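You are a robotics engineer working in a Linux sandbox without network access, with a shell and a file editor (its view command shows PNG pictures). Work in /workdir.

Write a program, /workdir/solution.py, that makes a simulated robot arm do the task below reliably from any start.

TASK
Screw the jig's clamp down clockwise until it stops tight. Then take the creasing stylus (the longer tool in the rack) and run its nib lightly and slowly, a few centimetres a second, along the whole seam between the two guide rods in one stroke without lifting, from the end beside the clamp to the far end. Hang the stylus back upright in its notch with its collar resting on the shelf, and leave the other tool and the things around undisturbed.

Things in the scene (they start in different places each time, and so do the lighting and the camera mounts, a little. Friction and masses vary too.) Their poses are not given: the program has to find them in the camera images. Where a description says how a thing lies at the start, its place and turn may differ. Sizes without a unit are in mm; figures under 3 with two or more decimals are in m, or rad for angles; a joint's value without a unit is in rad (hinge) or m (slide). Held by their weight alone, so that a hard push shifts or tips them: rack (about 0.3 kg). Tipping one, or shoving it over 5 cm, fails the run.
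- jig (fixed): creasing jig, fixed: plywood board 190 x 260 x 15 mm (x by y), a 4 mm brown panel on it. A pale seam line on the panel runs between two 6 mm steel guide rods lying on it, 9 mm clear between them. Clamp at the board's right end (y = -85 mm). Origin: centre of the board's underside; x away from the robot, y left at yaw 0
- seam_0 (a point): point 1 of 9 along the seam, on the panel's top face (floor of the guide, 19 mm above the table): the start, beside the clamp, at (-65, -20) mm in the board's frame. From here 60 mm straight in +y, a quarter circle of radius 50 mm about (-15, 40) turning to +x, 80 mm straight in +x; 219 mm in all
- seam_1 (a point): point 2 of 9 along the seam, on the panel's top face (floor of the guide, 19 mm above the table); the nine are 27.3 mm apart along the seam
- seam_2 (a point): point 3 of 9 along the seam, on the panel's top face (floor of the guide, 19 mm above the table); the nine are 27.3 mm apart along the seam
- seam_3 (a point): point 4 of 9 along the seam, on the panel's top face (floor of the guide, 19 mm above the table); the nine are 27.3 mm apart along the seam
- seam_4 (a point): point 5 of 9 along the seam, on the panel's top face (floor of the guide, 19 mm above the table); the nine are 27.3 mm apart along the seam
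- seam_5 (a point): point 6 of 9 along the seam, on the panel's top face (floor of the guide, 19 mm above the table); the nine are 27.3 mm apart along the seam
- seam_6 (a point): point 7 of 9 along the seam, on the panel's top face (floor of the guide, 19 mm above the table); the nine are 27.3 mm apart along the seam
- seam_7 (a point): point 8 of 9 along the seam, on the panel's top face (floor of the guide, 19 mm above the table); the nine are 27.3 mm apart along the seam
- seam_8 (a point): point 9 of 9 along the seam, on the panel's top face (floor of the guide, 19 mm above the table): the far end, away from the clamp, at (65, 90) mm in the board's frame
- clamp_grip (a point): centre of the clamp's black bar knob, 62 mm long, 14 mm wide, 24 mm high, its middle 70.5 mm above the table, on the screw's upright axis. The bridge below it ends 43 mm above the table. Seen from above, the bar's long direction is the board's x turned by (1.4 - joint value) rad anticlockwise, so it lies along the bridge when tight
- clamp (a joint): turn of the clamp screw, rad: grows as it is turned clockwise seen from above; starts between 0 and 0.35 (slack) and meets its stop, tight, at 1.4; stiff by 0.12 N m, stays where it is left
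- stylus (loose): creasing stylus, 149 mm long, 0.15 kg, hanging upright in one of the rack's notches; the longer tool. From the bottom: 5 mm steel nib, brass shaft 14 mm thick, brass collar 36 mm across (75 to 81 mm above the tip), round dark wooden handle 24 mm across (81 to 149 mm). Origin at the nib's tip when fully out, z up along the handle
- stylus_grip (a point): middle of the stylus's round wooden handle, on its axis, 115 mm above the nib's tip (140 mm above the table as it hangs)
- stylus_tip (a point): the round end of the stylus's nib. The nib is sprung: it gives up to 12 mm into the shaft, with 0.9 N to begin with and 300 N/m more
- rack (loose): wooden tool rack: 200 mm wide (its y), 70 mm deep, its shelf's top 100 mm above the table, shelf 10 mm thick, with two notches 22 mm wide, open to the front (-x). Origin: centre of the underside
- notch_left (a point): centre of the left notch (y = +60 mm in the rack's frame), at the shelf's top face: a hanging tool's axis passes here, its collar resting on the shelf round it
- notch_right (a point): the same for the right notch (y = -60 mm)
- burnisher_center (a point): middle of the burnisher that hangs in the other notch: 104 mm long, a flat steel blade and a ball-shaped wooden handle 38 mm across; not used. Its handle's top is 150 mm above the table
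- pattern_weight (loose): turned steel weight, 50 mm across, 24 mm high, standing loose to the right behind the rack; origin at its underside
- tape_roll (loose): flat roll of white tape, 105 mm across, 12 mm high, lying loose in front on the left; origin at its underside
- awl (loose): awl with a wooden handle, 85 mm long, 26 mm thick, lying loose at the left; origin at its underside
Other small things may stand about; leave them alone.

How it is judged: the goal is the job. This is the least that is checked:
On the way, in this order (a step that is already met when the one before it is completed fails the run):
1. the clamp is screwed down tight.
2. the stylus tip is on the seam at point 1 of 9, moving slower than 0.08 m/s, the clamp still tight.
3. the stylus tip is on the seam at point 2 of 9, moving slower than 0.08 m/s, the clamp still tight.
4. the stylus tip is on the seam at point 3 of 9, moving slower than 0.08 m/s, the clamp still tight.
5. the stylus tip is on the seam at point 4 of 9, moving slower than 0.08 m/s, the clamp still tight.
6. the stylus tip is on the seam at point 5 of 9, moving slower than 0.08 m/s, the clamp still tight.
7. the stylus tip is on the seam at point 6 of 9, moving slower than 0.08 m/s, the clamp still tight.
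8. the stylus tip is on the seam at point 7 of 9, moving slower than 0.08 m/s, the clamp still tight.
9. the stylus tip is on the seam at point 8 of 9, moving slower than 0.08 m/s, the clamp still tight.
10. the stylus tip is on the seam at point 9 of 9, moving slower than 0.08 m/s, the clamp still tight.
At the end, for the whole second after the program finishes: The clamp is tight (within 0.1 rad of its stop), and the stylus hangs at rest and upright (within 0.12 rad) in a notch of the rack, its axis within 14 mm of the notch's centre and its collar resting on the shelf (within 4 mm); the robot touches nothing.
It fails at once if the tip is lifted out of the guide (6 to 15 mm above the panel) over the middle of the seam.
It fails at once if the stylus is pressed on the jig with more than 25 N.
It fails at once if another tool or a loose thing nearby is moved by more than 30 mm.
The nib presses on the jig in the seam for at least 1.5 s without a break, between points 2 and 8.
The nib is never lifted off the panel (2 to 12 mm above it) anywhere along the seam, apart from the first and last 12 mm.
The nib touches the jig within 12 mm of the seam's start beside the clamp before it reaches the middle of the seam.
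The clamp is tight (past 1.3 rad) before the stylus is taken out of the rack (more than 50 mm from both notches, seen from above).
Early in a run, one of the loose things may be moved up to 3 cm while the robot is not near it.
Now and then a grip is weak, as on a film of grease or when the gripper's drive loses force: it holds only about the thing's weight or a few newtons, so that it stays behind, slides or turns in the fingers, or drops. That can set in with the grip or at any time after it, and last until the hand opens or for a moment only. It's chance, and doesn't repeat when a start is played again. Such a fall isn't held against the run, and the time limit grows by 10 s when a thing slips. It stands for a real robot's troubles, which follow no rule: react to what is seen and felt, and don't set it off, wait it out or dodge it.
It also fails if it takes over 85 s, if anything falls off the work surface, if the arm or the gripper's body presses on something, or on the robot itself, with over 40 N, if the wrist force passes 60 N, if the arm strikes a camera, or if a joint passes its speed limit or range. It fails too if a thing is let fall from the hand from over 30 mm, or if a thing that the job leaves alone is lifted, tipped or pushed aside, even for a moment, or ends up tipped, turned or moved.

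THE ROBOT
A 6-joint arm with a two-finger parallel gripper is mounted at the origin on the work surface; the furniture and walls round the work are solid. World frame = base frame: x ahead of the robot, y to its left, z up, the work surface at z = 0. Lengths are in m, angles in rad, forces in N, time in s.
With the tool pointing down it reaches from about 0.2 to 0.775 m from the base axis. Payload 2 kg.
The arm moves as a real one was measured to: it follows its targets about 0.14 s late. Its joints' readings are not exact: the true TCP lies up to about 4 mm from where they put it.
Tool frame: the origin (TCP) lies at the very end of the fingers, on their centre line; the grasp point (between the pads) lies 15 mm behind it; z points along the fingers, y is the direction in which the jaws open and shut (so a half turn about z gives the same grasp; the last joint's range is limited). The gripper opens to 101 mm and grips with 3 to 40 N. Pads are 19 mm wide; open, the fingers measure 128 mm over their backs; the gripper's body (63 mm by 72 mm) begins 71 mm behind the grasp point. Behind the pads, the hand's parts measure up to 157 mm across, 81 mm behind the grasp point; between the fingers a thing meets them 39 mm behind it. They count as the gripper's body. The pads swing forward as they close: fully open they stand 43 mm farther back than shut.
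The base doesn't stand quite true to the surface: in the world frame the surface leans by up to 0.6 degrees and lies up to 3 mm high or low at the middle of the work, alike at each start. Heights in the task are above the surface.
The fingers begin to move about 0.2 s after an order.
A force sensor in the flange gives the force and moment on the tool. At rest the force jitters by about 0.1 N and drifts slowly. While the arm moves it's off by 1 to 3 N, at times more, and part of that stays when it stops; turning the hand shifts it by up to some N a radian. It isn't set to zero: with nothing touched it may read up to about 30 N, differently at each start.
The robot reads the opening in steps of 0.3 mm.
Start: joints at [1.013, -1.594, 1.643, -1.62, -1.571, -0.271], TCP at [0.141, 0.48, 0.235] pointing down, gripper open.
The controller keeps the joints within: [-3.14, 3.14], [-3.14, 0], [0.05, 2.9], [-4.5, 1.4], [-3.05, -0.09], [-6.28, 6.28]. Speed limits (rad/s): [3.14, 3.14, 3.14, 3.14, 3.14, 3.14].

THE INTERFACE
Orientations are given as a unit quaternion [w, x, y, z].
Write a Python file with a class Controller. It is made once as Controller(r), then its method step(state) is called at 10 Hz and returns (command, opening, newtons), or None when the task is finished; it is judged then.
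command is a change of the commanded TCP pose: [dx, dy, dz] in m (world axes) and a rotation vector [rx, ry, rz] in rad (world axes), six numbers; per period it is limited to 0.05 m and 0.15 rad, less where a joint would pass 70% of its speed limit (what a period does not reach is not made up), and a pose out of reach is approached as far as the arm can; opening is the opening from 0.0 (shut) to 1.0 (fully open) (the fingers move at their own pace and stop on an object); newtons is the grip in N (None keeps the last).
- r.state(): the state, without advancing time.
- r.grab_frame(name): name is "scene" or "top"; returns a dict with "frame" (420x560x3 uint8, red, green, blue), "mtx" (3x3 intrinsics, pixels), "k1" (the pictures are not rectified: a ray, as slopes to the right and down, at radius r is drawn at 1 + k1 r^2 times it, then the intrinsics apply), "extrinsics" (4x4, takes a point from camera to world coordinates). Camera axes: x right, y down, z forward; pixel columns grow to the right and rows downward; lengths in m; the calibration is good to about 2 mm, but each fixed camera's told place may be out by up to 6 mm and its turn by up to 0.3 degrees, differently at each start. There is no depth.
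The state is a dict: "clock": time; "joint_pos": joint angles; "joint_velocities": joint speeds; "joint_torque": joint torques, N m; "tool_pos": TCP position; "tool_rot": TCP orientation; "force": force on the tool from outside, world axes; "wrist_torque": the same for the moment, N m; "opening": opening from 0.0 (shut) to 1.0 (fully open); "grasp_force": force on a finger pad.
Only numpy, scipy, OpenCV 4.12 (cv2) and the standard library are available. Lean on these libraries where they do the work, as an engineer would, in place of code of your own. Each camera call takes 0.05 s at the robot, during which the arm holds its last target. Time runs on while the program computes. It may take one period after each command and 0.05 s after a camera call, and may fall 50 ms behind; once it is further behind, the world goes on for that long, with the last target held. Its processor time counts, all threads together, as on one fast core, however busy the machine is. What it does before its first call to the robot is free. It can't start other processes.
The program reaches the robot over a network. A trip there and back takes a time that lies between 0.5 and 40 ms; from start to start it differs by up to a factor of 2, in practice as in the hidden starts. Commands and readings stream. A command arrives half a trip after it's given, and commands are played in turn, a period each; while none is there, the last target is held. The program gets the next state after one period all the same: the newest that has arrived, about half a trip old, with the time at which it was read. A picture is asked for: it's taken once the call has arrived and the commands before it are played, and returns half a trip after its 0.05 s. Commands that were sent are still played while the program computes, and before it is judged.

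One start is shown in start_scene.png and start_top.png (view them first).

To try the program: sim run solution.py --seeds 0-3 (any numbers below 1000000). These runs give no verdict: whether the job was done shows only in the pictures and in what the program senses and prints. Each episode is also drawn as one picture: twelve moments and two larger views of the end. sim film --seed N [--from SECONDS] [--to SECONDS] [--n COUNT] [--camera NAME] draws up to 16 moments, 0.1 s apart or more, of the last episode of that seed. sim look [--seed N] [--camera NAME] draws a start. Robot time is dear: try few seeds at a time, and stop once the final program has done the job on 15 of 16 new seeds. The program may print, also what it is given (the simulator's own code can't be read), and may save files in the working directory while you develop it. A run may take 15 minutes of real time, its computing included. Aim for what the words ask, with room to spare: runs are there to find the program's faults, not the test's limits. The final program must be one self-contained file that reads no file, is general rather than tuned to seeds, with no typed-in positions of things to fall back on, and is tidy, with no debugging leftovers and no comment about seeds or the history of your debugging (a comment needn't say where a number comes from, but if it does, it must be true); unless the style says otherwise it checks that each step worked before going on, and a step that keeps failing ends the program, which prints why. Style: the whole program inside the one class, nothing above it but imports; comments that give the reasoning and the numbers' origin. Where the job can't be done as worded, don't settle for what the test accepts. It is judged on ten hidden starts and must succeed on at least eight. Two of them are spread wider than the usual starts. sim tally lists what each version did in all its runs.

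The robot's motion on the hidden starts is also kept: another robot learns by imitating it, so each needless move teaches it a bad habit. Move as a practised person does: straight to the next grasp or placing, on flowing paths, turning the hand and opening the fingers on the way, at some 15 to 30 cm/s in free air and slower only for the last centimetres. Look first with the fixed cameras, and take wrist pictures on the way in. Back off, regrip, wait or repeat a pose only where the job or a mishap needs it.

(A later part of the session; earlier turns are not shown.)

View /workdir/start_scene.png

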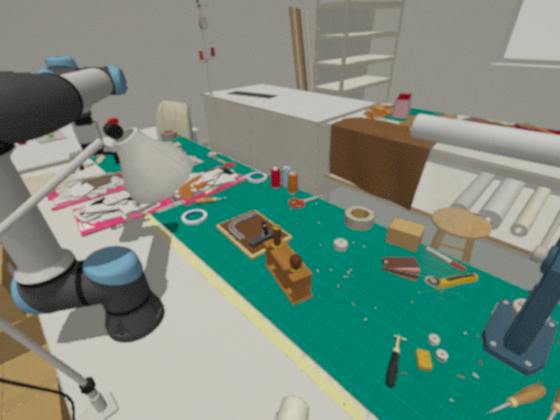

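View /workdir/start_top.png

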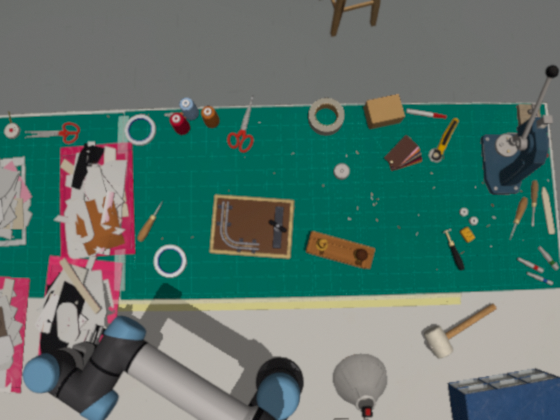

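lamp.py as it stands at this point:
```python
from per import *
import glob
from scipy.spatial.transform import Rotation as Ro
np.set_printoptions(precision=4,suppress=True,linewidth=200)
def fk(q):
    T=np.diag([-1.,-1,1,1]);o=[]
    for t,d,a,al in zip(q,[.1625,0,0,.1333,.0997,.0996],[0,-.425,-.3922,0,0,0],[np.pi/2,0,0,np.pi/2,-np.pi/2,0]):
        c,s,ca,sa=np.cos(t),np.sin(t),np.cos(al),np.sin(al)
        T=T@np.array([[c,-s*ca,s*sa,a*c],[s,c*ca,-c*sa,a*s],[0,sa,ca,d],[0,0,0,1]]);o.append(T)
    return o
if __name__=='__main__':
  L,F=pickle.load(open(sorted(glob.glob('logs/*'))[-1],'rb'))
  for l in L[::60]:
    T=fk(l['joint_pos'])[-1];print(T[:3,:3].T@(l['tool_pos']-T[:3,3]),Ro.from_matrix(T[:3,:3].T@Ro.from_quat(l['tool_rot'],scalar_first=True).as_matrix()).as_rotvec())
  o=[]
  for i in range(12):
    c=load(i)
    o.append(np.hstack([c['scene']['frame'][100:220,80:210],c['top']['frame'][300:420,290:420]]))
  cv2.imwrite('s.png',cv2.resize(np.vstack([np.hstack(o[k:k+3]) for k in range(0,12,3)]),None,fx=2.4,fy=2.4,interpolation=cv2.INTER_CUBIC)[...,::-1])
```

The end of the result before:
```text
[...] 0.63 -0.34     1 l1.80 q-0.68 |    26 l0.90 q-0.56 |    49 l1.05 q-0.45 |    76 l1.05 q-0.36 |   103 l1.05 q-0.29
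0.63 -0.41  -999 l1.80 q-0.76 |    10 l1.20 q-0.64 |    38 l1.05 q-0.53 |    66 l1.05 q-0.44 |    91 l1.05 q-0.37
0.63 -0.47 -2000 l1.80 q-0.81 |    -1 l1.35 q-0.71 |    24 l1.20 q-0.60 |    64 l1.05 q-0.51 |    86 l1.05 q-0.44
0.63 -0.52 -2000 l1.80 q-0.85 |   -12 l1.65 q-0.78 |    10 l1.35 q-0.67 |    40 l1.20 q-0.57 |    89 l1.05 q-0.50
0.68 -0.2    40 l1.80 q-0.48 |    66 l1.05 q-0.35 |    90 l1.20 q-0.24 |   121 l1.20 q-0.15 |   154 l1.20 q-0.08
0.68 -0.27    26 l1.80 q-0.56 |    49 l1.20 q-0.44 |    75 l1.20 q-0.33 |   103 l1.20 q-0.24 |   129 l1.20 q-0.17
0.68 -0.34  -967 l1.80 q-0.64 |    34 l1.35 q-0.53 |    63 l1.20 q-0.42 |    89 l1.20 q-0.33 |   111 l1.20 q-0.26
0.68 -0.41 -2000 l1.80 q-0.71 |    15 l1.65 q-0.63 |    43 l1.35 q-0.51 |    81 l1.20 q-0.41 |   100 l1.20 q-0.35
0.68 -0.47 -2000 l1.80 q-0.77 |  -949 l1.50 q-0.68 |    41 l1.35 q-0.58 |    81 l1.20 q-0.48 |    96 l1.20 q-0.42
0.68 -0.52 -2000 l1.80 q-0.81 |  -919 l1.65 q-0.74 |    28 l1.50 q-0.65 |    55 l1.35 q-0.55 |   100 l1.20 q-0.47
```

```bash
cd /workdir; cat > tq.py <<'E'
from lamp import *
import matplotlib
E
python3 -c "import matplotlib" ; cat > tq.py <<'E'
from lamp import *
np.set_printoptions(precision=3,suppress=True,linewidth=200)
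def jac(q,P=None):
    T=[np.eye(4)]+fk(q)
    return np.array([np.cross(t[:3,2],P-t[:3,3]) for t in T[:6]]).T,T
for f in sorted(glob.glob('logs/*')):
    L,F=pickle.load(open(f,'rb'))
    q=np.array([l['joint_pos'] for l in L]);qd=np.array([l['joint_velocities'] for l in L]);tau=np.array([l['joint_torque'] for l in L]);t=np.array([l['clock'] for l in L]);tag=np.array([l['tag'] for l in L])
    qdd=np.gradient(qd,t,axis=0)
    G=np.c_[np.cos(q[:,1]),np.cos(q[:,1]+q[:,2]),np.ones(len(q))]
    free=np.isin(tag,['lift','carry','hover','hover2','back','hang'])
    R=[]
    for j in range(6):
        A=np.c_[G,qd[:,j],np.tanh(qd[:,j]/.02),qdd[:,:3]]
        c=np.linalg.lstsq(A[free],tau[free,j])[0];r=tau[:,j]-A@c;R.append(r);print(j,c,r[free].std(),r[tag=='hover2'][-3:],r[tag=='stroke'][-12:].std())
    R=np.array(R).T
    for i in np.where(np.isin(tag,['hover','down','sit','stroke','sit2']))[0][::3]:
        J,_=jac(q[i],L[i]['tool_pos']-[0,0,.106]);print(tag[i],np.linalg.lstsq(J.T,-R[i])[0],tau[i],qd[i])
E
python3 tq.py | head -80
```

```text
0 [ 0.128  0.619 -0.47  -1.258  0.185  4.233 -0.421  0.027] 0.16437780184288286 [ 0.017 -0.007 -0.019] 0.05052985887950695
1 [-44.739 -32.504   9.069  -1.407   0.141  -0.76    5.531   1.358] 0.1885299737778223 [-0.118 -0.173  0.353] 0.15909637406915897
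2 [  0.395 -25.441   1.995   0.077  -0.085   0.067   1.609   3.029] 0.16837255662754477 [-0.148 -0.177  0.554] 0.11374690463962225
3 [ 0.027  0.213 -2.76  -0.019 -0.009  0.074 -0.118 -0.094] 0.016822501268884956 [-0.007 -0.007 -0.033] 0.007948401320237341
4 [  -0.002   -0.122    0.135 -141.233    2.8      0.164    0.007    0.003] 0.01077285596447333 [-0.018  0.005 -0.008] 0.007131430057405182
5 [-0.102 -0.297  0.329 -0.005 -0.029  0.692  0.224  0.003] 0.07064733819608297 [-0.004 -0.011  0.01 ] 0.010431997340334858
hover [-0.239  0.088  0.677] [  0.185 -26.805 -25.019  -2.433   0.012   0.   ] [ 0.001  0.024  0.071 -0.095 -0.001  0.002]
hover [ 0.169  0.012 -0.27 ] [  0.089 -25.084 -22.418  -2.543   0.01   -0.004] [-0.    -0.002  0.002 -0.004  0.002  0.001]
hover [ 0.303 -0.007 -1.017] [  0.109 -25.067 -22.392  -2.548   0.017  -0.   ] [0.001 0.    0.002 0.002 0.002 0.002]
down [ 0.256 -0.022 -0.407] [  0.098 -25.069 -22.311  -2.539   0.015   0.008] [-0.     0.012  0.028 -0.04   0.002 -0.   ]
down [ 0.192  0.003 -0.337] [  0.114 -25.166 -22.281  -2.548   0.019  -0.003] [ 0.001  0.011  0.029 -0.041  0.002  0.   ]
down [ 0.45   0.042 -0.985] [  0.102 -25.256 -22.201  -2.54    0.007   0.007] [ 0.002  0.011  0.024 -0.039  0.002  0.   ]
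down [ 0.285 -0.074  0.387] [  0.094 -24.721 -21.589  -2.464   0.017  -0.012] [-0.001  0.012  0.026 -0.041  0.001 -0.   ]
sit [0.153 0.016 1.399] [  0.13  -24.752 -21.656  -2.369   0.039   0.   ] [ 0.     0.011  0.018 -0.024 -0.004  0.002]
sit [0.045 0.026 1.583] [  0.096 -24.201 -21.014  -2.425   0.065   0.004] [ 0.001 -0.003 -0.002  0.    -0.001  0.001]
sit [ 0.06  -0.039  1.643] [  0.102 -24.189 -20.993  -2.405   0.047   0.001] [-0.    -0.001 -0.001 -0.001  0.003 -0.001]
stroke [ 0.13  -0.123  1.668] [  0.976 -24.081 -21.024  -2.306   0.353   0.037] [ 0.059  0.018 -0.021  0.003 -0.     0.052]
stroke [ 0.227 -0.628  1.576] [  0.467 -24.537 -20.888  -2.303   0.348  -0.004] [ 0.067  0.025 -0.027  0.002  0.001  0.069]
stroke [ 0.045 -0.585  1.765] [  0.451 -24.903 -20.894  -2.319   0.35    0.006] [ 0.068  0.028 -0.032  0.003  0.001  0.069]
stroke [ 0.07  -0.528  1.652] [  0.439 -25.277 -20.916  -2.346   0.362  -0.002] [ 0.068  0.031 -0.032  0.003  0.001  0.068]
stroke [ 0.098 -0.559  1.645] [  0.453 -25.692 -20.944  -2.338   0.34   -0.002] [ 0.068  0.03  -0.032  0.003 -0.002  0.067]
stroke [ 0.207 -0.626  1.459] [  0.426 -26.077 -21.     -2.336   0.331   0.4  ] [ 0.071  0.033 -0.035  0.004  0.001  0.176]
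stroke [-0.013 -0.486  1.375] [  0.334 -26.425 -21.19   -2.418   0.315   0.021] [ 0.066  0.04  -0.048  0.005  0.     0.733]
stroke [-0.114 -0.3    1.395] [  0.237 -27.141 -21.267  -2.456   0.278  -0.045] [ 0.054  0.06  -0.064  0.009 -0.002  0.751]
stroke [-0.218 -0.341  1.428] [  0.163 -28.047 -21.345  -2.514   0.239  -0.038] [ 0.049  0.068 -0.08   0.015 -0.001  0.744]
stroke [-0.349 -0.214  1.612] [  0.09  -29.084 -21.389  -2.58    0.185  -0.05 ] [ 0.038  0.078 -0.087  0.016  0.     0.73 ]
stroke [-0.403 -0.152  1.523] [ -0.008 -30.179 -21.455  -2.598   0.113  -0.049] [ 0.025  0.083 -0.099  0.019 -0.003  0.717]
stroke [-0.476  0.05   1.635] [ -0.088 -31.325 -21.481  -2.614   0.063  -0.041] [ 0.012  0.078 -0.101  0.023  0.004  0.703]
stroke [-0.533  0.07   1.802] [ -0.046 -32.419 -21.485  -2.62    0.005  -0.033] [-0.001  0.076 -0.099  0.025 -0.     0.687]
stroke [-0.539  0.163  1.649] [ -0.086 -33.408 -21.563  -2.635  -0.054  -0.367] [-0.009  0.073 -0.095  0.022 -0.001  0.123]
stroke [-0.537  0.213  1.66 ] [ -0.068 -34.378 -21.607  -2.614  -0.048  -0.023] [-0.011  0.071 -0.096  0.026  0.003 -0.009]
stroke [-0.47   0.11   1.685] [ -0.048 -35.354 -21.672  -2.611  -0.067  -0.003] [-0.01   0.074 -0.095  0.026  0.001 -0.012]
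stroke [-0.556  0.165  1.828] [ -0.042 -36.325 -21.709  -2.612  -0.041  -0.007] [-0.012  0.076 -0.102  0.031 -0.001 -0.011]
stroke [-0.573  0.18   1.703] [ -0.028 -37.314 -21.771  -2.63   -0.042   0.012] [-0.012  0.074 -0.106  0.034 -0.002 -0.011]
stroke [-0.634  0.125  1.928] [ -0.034 -38.298 -21.791  -2.621  -0.041   0.   ] [-0.009  0.076 -0.108  0.028 -0.002 -0.01 ]
stroke [-0.655  0.164  1.913] [ -0.034 -39.269 -21.865  -2.628  -0.056  -0.001] [-0.01   0.074 -0.11   0.035  0.003 -0.009]
sit2 [ 0.708 -0.066  1.033] [  0.555 -41.949 -20.212  -2.579  -0.039   0.004] [-0.007  0.049 -0.07   0.02   0.001 -0.01 ]
sit2 [-0.309  0.059  2.161] [  0.088 -40.351 -21.696  -2.459  -0.018  -0.011] [-0.002 -0.     0.001  0.    -0.001 -0.002]
sit2 [-0.373  0.206  1.828] [  0.071 -40.317 -21.781  -2.487  -0.018   0.008] [-0.002 -0.002 -0.003  0.    -0.001 -0.001]
0 [ 0.163 -0.693  0.799 -1.428  0.339  3.754 -0.391  0.058] 0.1908659669459976 [-0.067 -0.029 -0.012] 0.034959380233238385
1 [-45.061 -29.082   5.87   -0.898   0.06   -0.654   5.179   1.204] 0.20412004210466692 [0.02  0.042 0.295] 0.11927255994826473
2 [  0.078 -22.151  -1.049  -0.375  -0.001   0.064   1.299   3.144] 0.1481344885322111 [-0.147 -0.11   0.431] 0.09304844441741442
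3 [ 0.004  0.565 -3.076 -0.03  -0.006  0.054 -0.161 -0.107] 0.015480367348410117 [-0.016 -0.009 -0.025] 0.008773347927543815
4 [   0.017   -0.072    0.081 -338.725    6.829    0.137   -0.006    0.   ] 0.013833275647828117 [ 0.007 -0.018 -0.004] 0.00947089091566526
5 [-0.156 -0.53   0.55  -0.013 -0.033  0.483  0.164  0.005] 0.08891961995054928 [0.02  0.008 0.043] 0.01593454341232486
hover [-0.517  0.096  0.942] [  0.141 -20.475 -25.16   -2.406   0.009   0.012] [ 0.002  0.027  0.081 -0.105  0.001 -0.   ]
hover [ 0.123  0.179 -0.193] [  0.057 -18.764 -22.358  -2.512   0.017   0.028] [-0.001  0.001 -0.002 -0.005  0.001  0.001]
hover [ 0.124  0.146 -0.575] [  0.057 -18.73  -22.306  -2.535   0.007  -0.003] [ 0.     0.     0.    -0.002  0.001 -0.001]
down [ 0.09   0.07  -0.203] [  0.052 -18.748 -22.225  -2.522   0.017  -0.006] [-0.002  0.008  0.028 -0.039  0.001  0.004]
down [ 0.111  0.123 -0.284] [  0.042 -18.843 -22.216  -2.518   0.016  -0.001] [ 0.     0.014  0.029 -0.041  0.001  0.002]
down [ 0.127  0.085 -0.402] [  0.058 -18.931 -22.128  -2.54    0.016   0.004] [-0.002  0.011  0.028 -0.039 -0.    -0.001]
down [ 0.398  0.123 -0.566] [  0.074 -19.007 -21.987  -2.478   0.027   0.005] [ 0.003  0.012  0.028 -0.04   0.001  0.002]
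sit [0.238 0.04  1.159] [  0.097 -18.636 -21.607  -2.312   0.051   0.009] [ 0.003  0.01   0.017 -0.028 -0.001  0.002]
sit [0.026 0.074 1.97 ] [  0.084 -18.111 -20.914  -2.354   0.048   0.01 ] [ 0.    -0.001  0.004  0.     0.    -0.001]
sit [0.157 0.055 1.673] [  0.081 -18.108 -20.902  -2.348   0.045   0.011] [-0.     0.001 -0.001  0.001  0.003 -0.001]
stroke [0.226 0.223 1.38 ] [  0.882 -18.056 -21.165  -2.295   0.267   0.052] [ 0.062  0.024 -0.024 -0.002  0.002  0.063]
stroke [ 0.109 -0.166  1.704] [  0.293 -18.727 -20.979  -2.315   0.275   0.003] [ 0.078  0.032 -0.032 -0.004 -0.003  0.077]
stroke [ 0.156 -0.25   1.494] [  0.291 -19.213 -20.976  -2.322   0.285  -0.003] [ 0.075  0.038 -0.036  0.     0.002  0.073]
stroke [ 0.244 -0.219  1.319] [  0.298 -19.736 -20.99   -2.311   0.279  -0.01 ] [ 0.077  0.038 -0.038  0.003 -0.003  0.076]
stroke [ 0.297 -0.136  1.12 ] [  0.286 -20.236 -21.01   -2.322   0.269  -0.001] [ 0.078  0.041 -0.039 -0.001  0.006  0.075]
stroke [ 0.244 -0.041  1.274] [  0.282 -20.77  -21.026  -2.339   0.268   0.413] [ 0.073  0.04  -0.041  0.001  0.002  0.164]
stroke [ 0.069 -0.041  1.216] [  0.166 -21.245 -21.2    -2.408   0.26    0.041] [ 0.067  0.051 -0.053  0.     0.002  0.737]
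stroke [-0.095 -0.054  1.264] [  0.073 -22.078 -21.274  -2.473   0.219  -0.036] [ 0.06   0.068 -0.069  0.003 -0.002  0.75 ]
stroke [-0.276  0.123  1.251] [ -0.008 -23.073 -21.357  -2.524   0.159  -0.038] [ 0.046  0.075 -0.077  0.001 -0.003  0.742]
stroke [-0.257  0.094  1.215] [ -0.044 -24.205 -21.375  -2.534   0.142  -0.034] [ 0.033  0.078 -0.087  0.006 -0.001  0.727]
stroke [-0.355  0.26   1.339] [ -0.12  -25.363 -21.392  -2.561   0.061  -0.045] [ 0.02   0.085 -0.095  0.009  0.     0.717]
stroke [-0.313  0.184  1.239] [ -0.15  -26.511 -21.392  -2.578   0.014  -0.032] [ 0.006  0.076 -0.094  0.01  -0.001  0.701]
stroke [-0.252  0.051  1.254] [ -0.201 -27.619 -21.385  -2.576  -0.034  -0.044] [-0.007  0.077 -0.088  0.015  0.     0.685]
stroke [-0.301  0.029  1.23 ] [ -0.096 -28.543 -21.452  -2.567  -0.059  -0.391] [-0.019  0.071 -0.087  0.011 -0.004  0.134]
stroke [-0.284  0.024  1.35 ] [ -0.054 -29.481 -21.491  -2.551  -0.067  -0.003] [-0.019  0.072 -0.084  0.017  0.002 -0.014]
stroke [-0.304 -0.041  1.239] [ -0.037 -30.439 -21.524  -2.558  -0.046  -0.005] [-0.02   0.069 -0.086  0.016 -0.003 -0.018]
stroke [-0.367 -0.043  1.355] [ -0.066 -31.39  -21.559  -2.569  -0.048  -0.   ] [-0.016  0.071 -0.087  0.018  0.003 -0.018]
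stroke [-0.299 -0.019  1.417] [ -0.045 -32.342 -21.592  -2.558  -0.057  -0.014] [-0.017  0.071 -0.091  0.021 -0.004 -0.017]
stroke [-0.401  0.063  1.454] [ -0.037 -33.3   -21.616  -2.572  -0.05   -0.009] [-0.018  0.07  -0.094  0.021  0.003 -0.017]
stroke [-0.335  0.08   1.448] [ -0.025 -34.254 -21.66   -2.56   -0.056  -0.003] [-0.014  0.071 -0.095  0.023 -0.002 -0.017]
sit2 [ 0.993 -0.081  0.321] [  0.64  -36.834 -20.182  -2.527  -0.026   0.034] [-0.016  0.053 -0.069  0.017 -0.    -0.011]
sit2 [-0.109  0.22   1.37 ] [  0.057 -35.355 -21.576  -2.447  -0.02    0.012] [ 0.001 -0.     0.001 -0.     0.    -0.   ]
sit2 [-0.313  0.134  1.691] [  0.038 -35.314 -21.624  -2.489  -0.025  -0.002] [-0.002  0.001  0.    -0.003  0.002 -0.001]
Traceback (most recent call last):
  File "<string>", line 1, in <module>
    import matplotlib
ModuleNotFoundError: No module named 'matplotlib'
```

```bash
cd /workdir; cat > grav.py <<'E'
from lamp import *
np.set_printoptions(precision=3,suppress=True,linewidth=200)
def reg(q):
    T=[np.eye(4)]+fk(q);o=[]
    for k in(2,3,5,6):
        o.append([9.81*np.cross(T[i][:3,2],T[k][:3,3]-T[i][:3,3])[2]*(i<k) for i in range(6)])
    return np.array(o).T
A=[];b=[]
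for f in sorted(glob.glob('logs/*')):
    L=pickle.load(open(f,'rb'))[0]
    for a,l,c in zip(L,L[1:],L[2:]):
        if l['grasp_force']==0 and a['grasp_force']==0 and abs(c['joint_velocities']-a['joint_velocities']).max()<.02 and abs(l['joint_velocities']).max()<.03:A.append(reg(l['joint_pos']));b.append(l['joint_torque'])
A=np.array(A);b=np.array(b);w=np.array([1,1,1,5,5,5])
c=np.linalg.lstsq((A*w[:,None]).reshape(-1,4),(b*w).ravel(),rcond=1e-3)[0];print(len(b),c,(b-A@c).std(0),(b-A@c).mean(0))
print(np.std([pickle.load(open(f'data/s{i}.pk','rb'))['state']['joint_torque'] for i in range(24)],0))
E
python3 grav.py
```

```text
14 [5.399 2.784 1.227 1.227] [0.04  0.029 0.049 0.008 0.008 0.007] [ 0.225  0.005 -0.006  0.     0.015  0.002]
[0.008 0.011 0.006 0.008 0.009 0.009]
```

```bash
cd /workdir; mv logs/* old; cat > solution.py <<'E'
import cv2
import numpy as np
from scipy.ndimage import uniform_filter1d
from scipy.spatial.transform import Rotation


class Controller:
    """Tightens the jig's clamp, creases the seam with the stylus and hangs the stylus back.

    The job is a generator that yields once per control period. A hand pose is
    [x, y, z, heading, tilt]: the TCP, the direction of the tool's x axis seen from above (the
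    jaws close across it), and how far the wrist leans over in that direction.
    """

    class Failure(Exception):
        """A step of the job that could not be done."""

    DT = 0.1
    SEAM_LENGTH = 0.14 + 0.025 * np.pi
    PANEL_Z = 0.019
    KNOB = (0.0, -0.085, 0.067)
    HANGING_TIP_Z = 0.025
    GRIP_HEIGHT = 0.121
    GRIP_DEPTH = 0.017
    LAMP = np.array([[0.053, -0.186, 0.580, 0.016], [0.065, -0.186, 0.558, 0.024],
                     [0.078, -0.185, 0.528, 0.038], [0.090, -0.184, 0.500, 0.052],
                     [0.098, -0.183, 0.482, 0.060]])
    DH = [(0.1625, 0, np.pi / 2), (0, -0.425, 0), (0, -0.3922, 0),
          (0.1333, 0, np.pi / 2), (0.0997, 0, -np.pi / 2), (0.0996, 0, 0)]
    MASSES = {2: 5.40, 3: 2.78, 5: 0.0, 6: 2.45}
    COLOURS = dict(mat=(0, 120, 100), edge=(150, 130, 80), board=(200, 170, 115), panel=(115, 80, 55),
                   rod=(160, 160, 165), flank=(50, 50, 52), bridge=(80, 80, 85), steel=(150, 150, 150),
                   knob=(30, 28, 28), foot=(140, 95, 50), inside=(100, 68, 36), wall=(100, 68, 36),
                   shelf=(160, 105, 55), notch=(105, 70, 38), brass=(175, 145, 50), ball=(80, 48, 30),
                   handle=(55, 38, 25), cap=(190, 155, 60))

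    def __init__(self, r):
        cv2.setNumThreads(1)
        self.r = r
        self.state = None
        self.pose = None
        self.opening, self.newtons = 1.0, 10.0
        self.jig_parts = self.build_jig()
        self.job = self.run()

    def step(self, state):
        self.state = state
        if self.pose is None:
            self.pose = self.measured_pose()
        before = self.pose.copy()
        try:
            next(self.job)
        except StopIteration:
            return None
        except self.Failure as why:
            print(f"Gave up: {why}")
            return None
        turn = self.orientation(self.pose) * self.orientation(before).inv()
        return np.r_[self.pose[:3] - before[:3], turn.as_rotvec()], self.opening, self.newtons

    # ------------------------------------------------------------------ the job

    def run(self):
        self.survey()
        yield from self.tighten_clamp()
        yield from self.take_stylus()
        yield from self.carry_to_seam()
        yield from self.touch_down()
        yield from self.stroke()
        yield from self.hang_stylus()

    def survey(self):
        top, scene = self.r.grab_frame("top"), self.r.grab_frame("scene")
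        self.empty_scene = scene
        wood = self.wood_map(top, 0.015)
        jig = self.find_slab(wood, 0.19, 0.26)
        rack = self.find_slab(self.wood_map(top, 0.1), 0.07, 0.2)
        self.jig_top = self.fit(top, self.jig_model, [*jig, 1.22], [0.001, 0.001, 0.01, 0.05])
        yellow = [np.median(self.rectify(top, self.place(rack, [0, y, 0]), 0.009, 0.009, 0.16, 0.003) @ [0, 1, -1])
                  for y in (0.06, -0.06)]
        self.notch_y = 0.06 if yellow[0] > yellow[1] else -0.06
        self.rack_top = self.fit(top, self.rack_model, rack, [0.001, 0.001, 0.01])
        self.jig_scene = self.fit(scene, self.jig_model, self.jig_top, [0.0015, 0.0015, 0.01, 0.05], search=8)
        self.rack_scene = self.fit(scene, self.rack_model, self.rack_top, [0.0015, 0.0015, 0.01], search=10)
        self.jig = np.r_[(self.jig_top[:2] + self.jig_scene[:2]) / 2, self.jig_top[2]]

    def tighten_clamp(self):
        tight = self.jig[2]
        grasp = np.r_[self.place(self.jig, self.KNOB), tight + self.jig_top[3], 0]
        self.opening = 0.45
        yield from self.glide([self.raised(grasp, 0.075), grasp], end_speed=0.04)
        self.opening, self.newtons = 0.0, 6.0
        yield from self.wait(3)
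        idle = self.state["wrist_torque"][2]
        for k in range(20):
            self.give_way()
            if self.width() < 0.017:
                self.newtons = 25.0
            if self.state["grasp_force"] > 15:
                break
            yield
        normals, offsets = [], []
        speed = 0.0
        while self.state["wrist_torque"][2] - idle < 0.45 and self.pose[3] > tight - 0.25:
            self.give_way()
            speed = min(speed + 0.04, np.clip(0.4 * (self.pose[3] - tight + 0.03), 0.02, 0.1))
            self.pose[3] -= speed
            yield
            now = self.measured_pose()
            normals.append([-np.sin(now[3]), np.cos(now[3])])
            offsets.append(now[:2] @ normals[-1])
        axis = np.linalg.lstsq(normals, offsets)[0]
        self.jig[:2] += axis - grasp[:2]
        self.opening = 0.5
        yield

    def take_stylus(self):
        scene = self.r.grab_frame("scene")
        moved = self.fit(scene, self.rack_model, self.rack_scene, [0.0015, 0.0015, 0.01], search=16) - self.rack_scene
        self.moved = moved
        self.rack = self.rack_top + np.r_[self.jig[:2] - self.jig_top[:2], 0]
        if np.hypot(*moved[:2]) + 0.06 * abs(moved[2]) > 0.003:
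            self.rack = self.rack + moved
        self.hanging = self.place(self.rack, [0, self.notch_y, self.HANGING_TIP_Z])
        self.plan_hand()
        grasp = self.holding(self.hanging, self.rack_heading)
        clear = self.pose.copy()
        clear[2] = 0.2
        yield from self.glide([clear, self.raised(grasp, 0.09), grasp], end_speed=0.04)
        self.opening, self.newtons = 0.0, 40.0
        for _ in range(12):
            yield
            if self.state["grasp_force"] > 5:
                break
        yield

    def carry_to_seam(self):
        yield from self.glide(self.carry_path(self.seam_point(-0.002)[0] + [0, 0, 0.025]), end_speed=0.03)

    def touch_down(self):
        yield from self.wait(2)
        self.tare = self.nib_force()
        for k in range(25):
            self.pose[2] -= 0.0022
            yield
            if k > 2 and (self.nib_force() - self.tare)[2] > 0.7:
                break
        yield from self.wait(3)

    def stroke(self):
        s, speed = -0.002, 0.0
        end = self.SEAM_LENGTH + 0.002
        while s < end:
            speed = min(speed + 0.008, 0.035, 0.008 + 3 * (end - s))
            a, direction = self.seam_point(s)
            s += speed * self.DT
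            self.pose[:3] += self.seam_point(s)[0] - a
            force = self.nib_force() - self.tare
            across = np.array([-np.sin(direction), np.cos(direction)])
            side = force[:2] @ across
            self.pose[:2] += across * np.clip(0.0003 * (side - np.clip(side, -0.8, 0.8)), -0.0004, 0.0004)
            self.pose[2] += np.clip(0.0003 * (force[2] - 2.3), -0.0003, 0.0003)
            yield
        yield from self.wait(1)

    def hang_stylus(self):
        path = self.carry_path(self.pose[:3] + self.tip_offset(self.pose[3]))[::-1][1:]
        seat = self.holding(self.hanging + [0, 0, 0.001], self.rack_heading)
        yield from self.glide(path + [seat], end_speed=0.02)
        self.opening = 0.5
        yield from self.wait(4)
        yield from self.glide([self.raised(seat, 0.07)], end_speed=0.05)

    # ------------------------------------------------------------------ planning

    def tip_offset(self, heading):
        return np.array([self.grip[0] * np.cos(heading), self.grip[0] * np.sin(heading), self.grip[1]])

    def holding(self, tip, heading):
        return np.r_[tip - self.tip_offset(heading), heading, self.tilt]

    def set_tilt(self, tilt):
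        self.tilt = tilt
        self.grip = np.array([self.GRIP_DEPTH * np.sin(tilt), self.GRIP_DEPTH * np.cos(tilt) - self.GRIP_HEIGHT])

    def carry_path(self, goal):
        """Hand poses that take the nib from above its notch to `goal` on the jig."""
        out = self.hanging.copy()
        out[2] = 0.15
        other = self.place(self.rack, [0, -self.notch_y, 0])
        line = np.linspace(out, goal, 30)
        if np.linalg.norm((line - other)[:, :2], axis=1).min() < 0.06:
            out[2] = 0.19
        over = np.r_[goal[:2], out[2] - 0.03]
        return [self.holding(out, self.rack_heading), self.holding(over, self.jig_heading),
                self.holding(goal, self.jig_heading)]

    def plan_hand(self):
        best = None
        ends = [self.seam_point(s)[0] for s in (0, self.SEAM_LENGTH)]
        for tilt in np.radians(np.arange(0, 81, 10)):
            self.set_tilt(tilt)
            for self.jig_heading in self.jig[2] + np.array([-0.25, 0.75]) * np.pi:
                headings = np.arange(-0.2, 1.7, 0.15) if tilt else [self.jig_heading]
                for self.rack_heading in headings:
                    grasp = self.holding(self.hanging, self.rack_heading)
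                    a, b = (self.carry_path(end) for end in ends)
                    corners = np.array([grasp, *a, *b[::-1]])
                    poses = np.linspace(corners[:-1], corners[1:], 6).reshape(-1, 5)
                    margin = min(self.arm_margin(poses), self.hand_margin(grasp))
                    cost = (tilt + 0.1 * abs(self.rack_heading - self.jig_heading)
                            + 0.1 * abs(self.rack_heading - self.pose[3]) + 100 * max(-margin, 0))
                    if best is None or cost < best[0]:
                        best = (cost, margin, tilt, self.rack_heading, self.jig_heading)
            if best[1] >= 0:
                break
        _, self.margin, tilt, self.rack_heading, self.jig_heading = best
        self.set_tilt(tilt)

    def hand_margin(self, grasp):
        ball = self.place(self.rack, [0, -self.notch_y, 0.131])
        local = self.orientation(grasp).apply(ball - grasp[:3], inverse=True)
        outside = np.abs(local - [0, 0, -0.17]) - [0.036, 0.079, 0.1]
        return np.linalg.norm(np.maximum(outside, 0)) - 0.019 - 0.012

    def arm_margin(self, poses):
        heading, tilt = poses[:, 3], poses[:, 4]
        back = np.c_[np.sin(tilt) * np.cos(heading), np.sin(tilt) * np.sin(heading), np.cos(tilt)]
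        wrist = poses[:, :3] + 0.333 * back
        radius = np.maximum(np.hypot(wrist[:, 0], wrist[:, 1]), 0.14)
        base = np.arctan2(wrist[:, 1], wrist[:, 0]) - np.arcsin(0.1333 / radius)
        ahead = np.c_[np.cos(base), np.sin(base), 0 * base]
        left = np.c_[-np.sin(base), np.cos(base), 0 * base]
        link = np.cross(back, left)
        bend = np.linalg.norm(link, axis=1)
        forearm_end = wrist + 0.0997 * link / bend[:, None] - 0.1333 * left
        out, up = (forearm_end * ahead).sum(1), forearm_end[:, 2] - 0.1625
        span = np.hypot(out, up)
        shoulder = np.arctan2(up, out) + np.arccos(np.minimum((span**2 + 0.425**2 - 0.3922**2) / (0.85 * span), 1))
        elbow = 0.425 * np.cos(shoulder)[:, None] * ahead
        elbow[:, 2] = 0.1625 + 0.425 * np.sin(shoulder)
        share = np.linspace(0, 1, 17)
        centres = elbow + 0.007 * left + share[:, None, None] * (forearm_end - elbow)
        gaps = np.linalg.norm(centres[:, :, None] - self.LAMP[:, :3], axis=3) - self.LAMP[:, 3]
        lamp = (gaps - np.where(share < 0.15, 0.058, 0.042)[:, None, None]).min()
        return min(lamp - 0.02, 0.795 - span.max(), radius.min() - 0.3, 0.1 * (bend.min() - 0.4))

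    # ------------------------------------------------------------------ moving and feeling

    @staticmethod
    def orientation(pose):
        return Rotation.from_euler("ZYX", [pose[3], pose[4], np.pi])

    def measured_pose(self):
        heading, tilt, _ = Rotation.from_quat(self.state["tool_rot"], scalar_first=True).as_euler("ZYX")
        return np.r_[self.state["tool_pos"], heading, tilt]

    @staticmethod
    def raised(pose, height):
        return pose + [0, 0, height, 0, 0]

    def width(self):
        return 0.101 * self.state["opening"]

    @staticmethod
    def wait(periods):
        for _ in range(periods):
            yield

    def give_way(self):
        self.pose[:3] = self.state["tool_pos"]

    def glide(self, corners, end_speed, top_speed=0.28, rounding=0.04):
        corners = np.array([self.pose, *corners])
        scale = [1, 1, 1, 0.22, 0.3]
        along = np.r_[0, np.cumsum(np.linalg.norm(np.diff(corners, axis=0) * scale, axis=1) + 1e-9)]
        count = int(along[-1] / 0.001) + 2
        line = np.array([np.interp(np.linspace(0, along[-1], count), along, c) for c in corners.T]).T
        half = min(int(rounding / 0.001), count - 1)
        padded = np.pad(line, ((half, half), (0, 0)), "reflect", reflect_type="odd")
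        line = uniform_filter1d(padded, 2 * half + 1, axis=0)[half:-half]
        along = np.r_[0, np.cumsum(np.linalg.norm(np.diff(line, axis=0) * scale, axis=1))]
        s = speed = 0.0
        while s < along[-1]:
            speed = min(speed + 0.06, top_speed, end_speed + 3 * (along[-1] - s))
            s += speed * self.DT
            self.pose = np.array([np.interp(s, along, c) for c in line.T])
            yield

    def nib_force(self):
        frame = np.diag([-1.0, -1, 1, 1])
        frames = [frame]
        for q, (d, a, twist) in zip(self.state["joint_pos"], self.DH):
            c, s, ct, st = np.cos(q), np.sin(q), np.cos(twist), np.sin(twist)
            frame = frame @ [[c, -s * ct, s * st, a * c], [s, c * ct, -c * st, a * s], [0, st, ct, d], [0, 0, 0, 1]]
            frames.append(frame)
        axes, origins = np.array(frames)[:, :3, 2], np.array(frames)[:, :3, 3]

        def lever(point):
            return np.cross(axes[:6], point - origins[:6])

        holding = sum(9.81 * mass * lever(origins[k])[:, 2] * (np.arange(6) < k) for k, mass in self.MASSES.items())
        nib = self.state["tool_pos"] + self.tip_offset(self.pose[3])
        trust = np.array([1, 1, 1, 4, 4, 1])
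        return np.linalg.lstsq(lever(nib) * trust[:, None], (holding - self.state["joint_torque"]) * trust)[0]

    # ------------------------------------------------------------------ shapes

    @staticmethod
    def place(pose, points):
        c, s = np.cos(pose[2]), np.sin(pose[2])
        return np.asarray(points) @ np.array([[c, s, 0], [-s, c, 0], [0, 0, 1]]) + [pose[0], pose[1], 0]

    @staticmethod
    def box(x, y, half_x, half_y, *heights):
        return np.array([[x + a * half_x, y + b * half_y, z] for a in (-1, 1) for b in (-1, 1) for z in heights])

    @staticmethod
    def drum(x, y, radius, *heights):
        a = np.linspace(0, 2 * np.pi, 14, endpoint=False)
        return np.vstack([np.c_[x + radius * np.cos(a), y + radius * np.sin(a), np.full(14, z)] for z in heights])

    def seam_on_board(self, s):
        turned = np.clip((s - 0.06) / 0.05, 0, np.pi / 2)
        x = -0.015 - 0.05 * np.cos(turned) + max(s - 0.06 - 0.025 * np.pi, 0)
        y = 0.04 + 0.05 * np.sin(turned) + min(s - 0.06, 0)
        return np.array([x, y, self.PANEL_Z]), np.pi / 2 - turned

    def seam_point(self, s):
        point, direction = self.seam_on_board(s)
        return self.place(self.jig, point), direction + self.jig[2]

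    def build_jig(self):
        box, drum = self.box, self.drum
        parts = [("edge", box(0, 0, 0.095, 0.13, 0, 0.015)), ("board", box(0, 0, 0.095, 0.13, 0.015)),
                 ("panel", box(0, 0, 0.083, 0.118, 0.015, 0.019))]
        around = np.linspace(0, 2 * np.pi, 6, endpoint=False)[:, None]
        for side in (-0.0075, 0.0075):
            rings = []
            for s in np.r_[-0.009, 0.06 + np.linspace(0, 0.025 * np.pi, 7), self.SEAM_LENGTH + 0.009]:
                point, d = self.seam_on_board(s)
                rings.append(point + (side + 0.003 * np.cos(around)) * [-np.sin(d), np.cos(d), 0]
                             + (1 + np.sin(around)) * [0, 0, 0.003])
            parts += [("rod", np.vstack(pair)) for pair in zip(rings, rings[1:])]
        return parts + [("flank", box(0, -0.085, 0.068, 0.012, 0.025, 0.043)),
                        ("bridge", box(0, -0.085, 0.068, 0.012, 0.043)), ("steel", drum(0, -0.085, 0.009, 0.043, 0.058))]

    def jig_model(self, v):
        bar = self.place((0, -0.085, v[3]), self.box(0, 0, 0.031, 0.007, 0.0585, 0.0825))
        parts = self.jig_parts + [("knob", bar), ("steel", self.drum(0, -0.085, 0.006, 0.083))]
        return [(name, self.place(v, points)) for name, points in parts]

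    def rack_model(self, v):
        box, drum, y = self.box, self.drum, self.notch_y
        ball = np.vstack([drum(0, -y, 0.019 * np.cos(b), 0.131 + 0.019 * np.sin(b)) for b in np.linspace(-1.3, 1.3, 5)])
        parts = [("wall", box(0, 0, 0.039, 0.102, 0, 0.006)), ("foot", box(0, 0, 0.039, 0.102, 0.006)),
                 ("inside", box(0, 0, 0.033, 0.09, 0.006)), ("inside", box(0, 0.095, 0.029, 0.005, 0.006, 0.09)),
                 ("wall", box(0, -0.095, 0.029, 0.005, 0.006, 0.09)), ("wall", box(0, 0, 0.035, 0.1, 0.09, 0.1)),
                 ("shelf", box(0, 0, 0.035, 0.1, 0.1)),
                 ("notch", box(-0.012, y, 0.023, 0.011, 0.1)), ("notch", box(-0.012, -y, 0.023, 0.011, 0.1)),
                 ("brass", drum(0, -y, 0.018, 0.1, 0.106)), ("ball", ball), ("brass", drum(0, y, 0.018, 0.1, 0.106)),
                 ("handle", drum(0, y, 0.012, 0.106, 0.17)), ("cap", drum(0, y, 0.013, 0.17, 0.174))]
        return [(name, self.place(v, points)) for name, points in parts]

    # ------------------------------------------------------------------ seeing

    @staticmethod
    def project(view, points):
        local = (points - view["extrinsics"][:3, 3]) @ view["extrinsics"][:3, :3]
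        slopes = local[..., :2] / local[..., 2:]
        slopes = slopes * (1 + view["k1"] * (slopes**2).sum(-1, keepdims=True))
        return slopes * np.diag(view["mtx"])[:2] + view["mtx"][:2, 2]

    def rectify(self, view, centre, half_x, half_y, z, cell):
        x, y = np.meshgrid(np.arange(-half_x, half_x + cell / 2, cell), np.arange(-half_y, half_y + cell / 2, cell))
        pixels = self.project(view, np.dstack([x + centre[0], y + centre[1], np.full_like(x, z)]))
        return cv2.remap(view["frame"], pixels.astype(np.float32), None, cv2.INTER_LINEAR).astype(np.float32)

    def wood_map(self, top, z):
        picture = self.rectify(top, (0.5, -0.08), 0.32, 0.56, z, 0.004)
        return np.clip((picture[..., 0] / (picture[..., 1] + 5) - 0.3) / 0.5, 0, 1)

    def find_slab(self, wood, depth, width):
        x, y = np.meshgrid(*[np.arange(-45, 46) * 0.004] * 2)
        best = (-1, None)
        for yaw in np.arange(-0.9, 0.91, 0.06):
            outside = np.maximum(abs(x * np.cos(yaw) + y * np.sin(yaw)) - depth / 2,
                                 abs(y * np.cos(yaw) - x * np.sin(yaw)) - width / 2)
            inner, rim = outside < 0, (outside > 0) & (outside < 0.02)
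            score = cv2.filter2D(wood, -1, (inner / inner.sum() - rim / rim.sum()).astype(np.float32))
            _, peak, _, (col, row) = cv2.minMaxLoc(score)
            if peak > best[0]:
                best = (peak, np.array([0.18 + 0.004 * col, -0.64 + 0.004 * row, yaw]))
        return best[1]

    def fit(self, view, model, v, steps, search=0):
        v, steps = np.array(v, float), np.array(steps)
        parts = model(v)
        names = ["mat", *dict.fromkeys(name for name, _ in parts)]
        usual = np.array([self.COLOURS[name] for name in names], float)
        cuts = np.cumsum([len(points) for _, points in parts])[:-1]

        def outline(v):
            return self.project(view, np.vstack([points for _, points in model(v)]))

        def window(v):
            pixels = outline(v)
            return pixels.min(0).astype(int) - 5, np.ptp(pixels, axis=0).astype(int) + 12

        def crop(corner, size):
            return cv2.getRectSubPix(view["frame"], tuple(size), tuple(corner + (size - 1) / 2)).astype(np.float32)

        def labels(v):
            canvas = np.zeros(4 * size[::-1], np.uint8)
            fine = np.round(((outline(v) - corner + 0.5) * 4 - 0.5) * 16).astype(np.int32)
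            for (name, _), points in zip(parts, np.split(fine, cuts)):
                cv2.fillConvexPoly(canvas, cv2.convexHull(points), names.index(name), shift=4)
            return canvas

        def soften(fine):
            return cv2.GaussianBlur(cv2.resize(fine, tuple(size), interpolation=cv2.INTER_AREA).astype(np.float32),
                                    (0, 0), 0.9)

        def paint(canvas, colours):
            table = np.zeros((256, 1, 3), np.uint8)
            table[:len(names), 0] = np.clip(colours, 0, 255)
            return soften(cv2.applyColorMap(canvas, table))

        corner, size = window(v)
        if search:
            match = cv2.matchTemplate(crop(corner - search, size + 2 * search), paint(labels(v), usual),
                                      cv2.TM_CCOEFF_NORMED)
            shift = np.array(cv2.minMaxLoc(match)[3]) - search
            slopes = [(outline(v + d) - outline(v)).mean(0) for d in np.diag(steps)[:2]]
            v[:2] += np.linalg.solve(np.transpose(slopes), shift) * steps[:2]
            corner, size = window(v)
        seen = crop(corner, size).reshape(-1, 3)
        weight = np.ones(len(seen))
        for _ in range(7):
            canvas = labels(v)
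            cover = np.stack([soften(cv2.compare(canvas, k, cv2.CMP_EQ)) / 255 for k in range(len(names))], -1)
            near = cv2.dilate((cover[..., 0] < 0.9).astype(np.uint8), np.ones((7, 7))).ravel()
            cover = cover.reshape(len(seen), -1)
            weighted = cover.T * weight * near
            colours = np.linalg.solve(weighted @ cover + 0.7 * np.eye(len(names)), weighted @ seen + 0.7 * usual)
            error = seen - paint(canvas, colours).reshape(-1, 3)
            weight = 1 / (1 + (error**2).sum(1) / 30**2)
            slopes = np.array([(paint(labels(v + d), colours) - paint(labels(v - d), colours)).ravel() / 2
                               for d in np.diag(steps)])
            weighted = slopes * np.repeat(weight * near, 3)
            change = np.linalg.solve(weighted @ slopes.T + 50 * np.eye(len(v)), weighted @ error.ravel())
            v += np.clip(1.3 * change, -4, 4) * steps
            if abs(change).max() < 0.1:
                break
        return v
E
cat > wrap.py <<'E'

import pickle,time
Base=Controller
np.set_printoptions(precision=3,suppress=True,linewidth=200)
class Controller(Base):
    PROBE=True
    def __init__(s,r):
        s.log=[];s.frames=[];s.tag='';s.name=None
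        class R:
            def grab_frame(_,n):
                f=r.grab_frame(n);s.frames.append((s.tag,n,f,dict(s.state),s.pose.copy(),s.attrs()));return f
            def state(_):return r.state()
        super().__init__(R())
    def attrs(s):return {k:np.copy(v) for k,v in vars(s).items() if isinstance(v,(np.ndarray,float,int))}
    def step(s,st):
        g=s.job;t=[]
        while g is not None and hasattr(g,'gi_code'):t.append(g.gi_code.co_name);g=g.gi_yieldfrom
        s.tag='/'.join(x[:9] for x in t[1:])
        s.state=st
        if s.pose is not None:
            s.log.append(dict(st,pose=s.pose.copy(),tag=s.tag,nib=s.nib_force() if hasattr(s,'grip') else np.zeros(3)))
        out=super().step(st)
        if s.name is None:s.name='/workdir/logs/%d_%d.pk'%(time.time(),s.jig_top[0]*1e4);print(s.name[14:],s.jig_top,s.rack_top,s.notch_y)
        if out is None or len(s.log)%10==0:pickle.dump((s.log,[],s.attrs()) if out is not None else (s.log,s.frames,s.attrs()),open(s.name,'wb'))
        return out
    def plan_hand(s):
        super().plan_hand();print('plan t%.1f tilt %.0f rack %.2f jig %.2f margin %.0f'%(s.state['clock'],np.degrees(s.tilt),s.rack_heading,s.jig_heading,s.margin*1000),'knob-top',(s.jig-s.jig_top[:3])[:2]*1000,'moved',s.moved*1000)
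    def probe(s,d):
        n=np.array([-np.sin(d),np.cos(d)]);q=s.pose.copy();w=[]
        for sg in(1,-1):
            for k in range(24):
                s.pose[:2]+=n*sg*.0006;yield
                if k>3 and -sg*(s.nib_force()-s.tare)[:2]@n>1.8 or sg*(s.pose-q)[:2]@n>.006:break
            w.append((s.state['tool_pos'][:2]-q[:2])@n)
        print('walls',np.array(w)*1000,'centre',np.mean(w)*1000)
        yield from s.glide([q],.01,.01)
    def stroke(s):
        s.r.grab_frame('scene');s.r.grab_frame('top')
        print('contact tip z %.1f'%((s.pose[2]+s.grip[1])*1000),s.nib_force()-s.tare,'tare',s.tare,'g',s.state['grasp_force'])
        if s.PROBE:yield from s.probe(s.jig[2]+np.pi/2)
        yield from super().stroke()
        print('end off',(s.pose[:3]+s.tip_offset(s.pose[3])-s.seam_point(s.SEAM_LENGTH)[0])*1000)
        if s.PROBE:
            yield from s.probe(s.jig[2])
            yield from s.glide([s.raised(s.pose,.03)],.03);yield;s.r.grab_frame('scene');s.r.grab_frame('top');yield
    def touch_down(s):
        yield;s.r.grab_frame('scene');s.r.grab_frame('top')
        yield from super().touch_down()
    def run(s):
        yield from super().run()
        s.r.grab_frame('scene');s.r.grab_frame('top')
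E
cat > show.py <<'E'
import pickle,sys,glob,numpy as np
np.set_printoptions(precision=1,suppress=True,linewidth=220,floatmode='fixed',sign=' ')
fs=sorted(glob.glob('logs/*'));k=sys.argv[1]
L,F,A=pickle.load(open(fs[int(k)] if k[0]=='-' else [f for f in fs if k in f][-1],'rb'))
t0,t1=float(sys.argv[2]),float(sys.argv[3])
for l in L[::int(sys.argv[4]) if len(sys.argv)>4 else 1]:
    if t0<=l['clock']<=t1:
        print('%5.2f %-19s'%(l['clock'],l['tag'][:19]),l['pose'][:3]*1000,'%.2f %.2f'%tuple(l['pose'][3:]),(l['tool_pos']-l['pose'][:3])*1000,'N',l['nib'],'Tz%.2f w%.1f g%.1f'%(l['wrist_torque'][2],l['opening']*101,l['grasp_force']))
E
cat > pl.py <<'E'
from solution import *
import pickle,time
np.set_printoptions(precision=3,suppress=True)
for i in range(24):
    d=pickle.load(open(f'data/s{i}.pk','rb'))
    class R:
        def grab_frame(s,n):return d[n][0]
    c=Controller(R());t=time.process_time();c.survey();t1=time.process_time()
    c.rack=c.rack_top;c.hanging=c.place(c.rack,[0,c.notch_y,.025]);c.pose=np.r_[0,0,0,c.jig[2],0];c.plan_hand()
    print(i,c.jig_top,(c.jig_scene-c.jig_top)*1000,c.hanging[:2],(c.rack_scene-c.rack_top)*1000,'%.0f %.2f %.2f m%.0f  %.2f %.2f'%(np.degrees(c.tilt),c.rack_heading,c.jig_heading-c.jig[2],c.margin*1000,t1-t,time.process_time()-t1))
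E
OMP_NUM_THREADS=1 python3 pl.py
```

```text
0 [0.592 0.132 0.166 1.222] [  8.162  -6.623   0.389 -88.512] [ 0.393 -0.182] [ 8.142 -6.247 -3.517] 20 0.25 -0.79 m1  0.33 0.02
1 [ 0.53   0.062 -0.293  1.238] [ -0.385   3.736   1.635 -12.821] [ 0.442 -0.293] [  2.898   4.132 -17.297] 30 0.85 2.36 m4  0.32 0.03
2 [0.487 0.114 0.052 1.171] [ -1.084   5.38    5.111 -57.062] [ 0.556 -0.454] [ 4.422 10.505 -3.067] 40 0.70 2.36 m3  0.34 0.04
3 [ 0.53   0.074 -0.245  1.148] [-7.38   4.211  3.681 57.591] [ 0.538 -0.271] [ -5.099   5.467 -13.17 ] 20 1.15 2.36 m1  0.31 0.02
4 [ 0.579  0.019 -0.256  1.042] [ 3.585  2.579 11.086 26.546] [ 0.621 -0.244] [ 9.727  0.986 -4.189] 10 1.15 2.36 m1  0.32 0.01
5 [ 0.54   0.186 -0.131  1.235] [  0.214   0.735  11.983 -60.407] [ 0.444 -0.394] [ 8.582  2.43  -3.992] 60 1.00 2.36 m-2  0.29 0.07
6 [ 0.575  0.182 -0.071  1.287] [ 3.725 10.261  3.792  6.603] [ 0.51  -0.274] [  7.06   10.177 -12.033] 20 1.15 2.36 m3  0.31 0.02
7 [0.519 0.15  0.173 1.273] [ -6.201   7.177   1.046 -32.848] [ 0.502 -0.262] [-2.716  5.563 -3.014] 20 0.85 -0.79 m0  0.34 0.02
8 [ 0.502  0.09  -0.161  1.117] [ -4.746   0.092  -2.271 -23.32 ] [ 0.369 -0.302] [ -5.128   2.767 -17.389] 50 0.70 2.36 m1  0.38 0.05
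9 [0.518 0.118 0.172 1.188] [  6.443   2.977   6.801 -19.009] [ 0.431 -0.425] [12.495  5.089 -6.831] 60 0.25 2.36 m-4  0.33 0.07
10 [ 0.508 -0.025 -0.212  1.173] [  7.889   5.272   3.093 -49.199] [ 0.585 -0.253] [ 13.178   4.129 -10.359] 20 0.40 -0.79 m0  0.31 0.02
11 [ 0.505  0.051 -0.195  1.083] [ -0.577  -6.508   6.648 -26.146] [ 0.572 -0.343] [ 4.627 -4.05  -4.983] 30 0.55 -0.79 m1  0.37 0.03
12 [ 0.52   0.13  -0.281  1.213] [  0.235  -3.824   3.899 -20.225] [ 0.396 -0.187] [ 4.233  1.49  -2.526] 20 0.25 -0.79 m0  0.32 0.02
13 [0.475 0.162 0.031 1.108] [-4.321  1.346  3.761 -9.648] [ 0.495 -0.174] [-0.888  2.564 -9.588] 10 -0.05 -0.79 m10  0.32 0.01
14 [0.544 0.14  0.22  1.122] [ 4.021  4.659 -1.22  31.647] [ 0.625 -0.183] [ 7.941  4.494 -6.044] 0 -0.57 -0.79 m3  0.37 0.00
15 [ 0.495  0.06  -0.272  1.342] [  4.549  -4.271  -2.179 -56.903] [ 0.413 -0.337] [  3.78   -4.248 -20.577] 50 1.00 2.36 m2  0.38 0.05
16 [ 0.527  0.164 -0.159  1.31 ] [  6.982   3.149   6.011 -20.947] [ 0.464 -0.324] [11.864  4.063 -5.304] 40 1.00 2.36 m1  0.36 0.04
17 [ 0.593  0.042 -0.09   1.324] [  6.644   8.39   -1.041 -82.712] [ 0.59  -0.197] [  8.859   9.993 -15.58 ] 10 -0.05 -0.79 m-0  0.35 0.08
18 [ 0.587  0.194 -0.25   1.195] [ 3.359 -7.315 -2.08  16.233] [ 0.517 -0.153] [  3.699  -8.516 -12.745] 0 -1.04 -0.79 m6  0.33 0.00
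19 [ 0.603  0.12  -0.261  1.256] [-12.736  -9.386   2.904 -17.169] [ 0.414 -0.156] [ -8.027  -4.575 -13.792] 20 -0.20 -0.79 m3  0.30 0.02
20 [0.595 0.14  0.017 1.393] [ 7.438  7.484  1.556 20.628] [ 0.444 -0.384] [ 5.313  8.407 15.992] 60 0.40 2.36 m7  0.34 0.06
21 [ 0.559  0.03  -0.247  1.361] [   3.016    5.134    4.36  -117.589] [ 0.553 -0.333] [ 6.424  2.126 -3.079] 40 0.55 2.36 m9  0.28 0.04
22 [0.607 0.037 0.089 1.342] [ -6.742  -0.776  -1.619 -61.565] [ 0.399 -0.173] [ -3.635   2.381 -22.306] 20 0.10 -0.79 m3  0.31 0.02
23 [ 0.488  0.208 -0.236  1.141] [ -2.853   3.956   4.176 117.074] [ 0.56  -0.148] [ 1.257  5.638 -0.692] 0 -1.02 -0.79 m13  0.28 0.00
```

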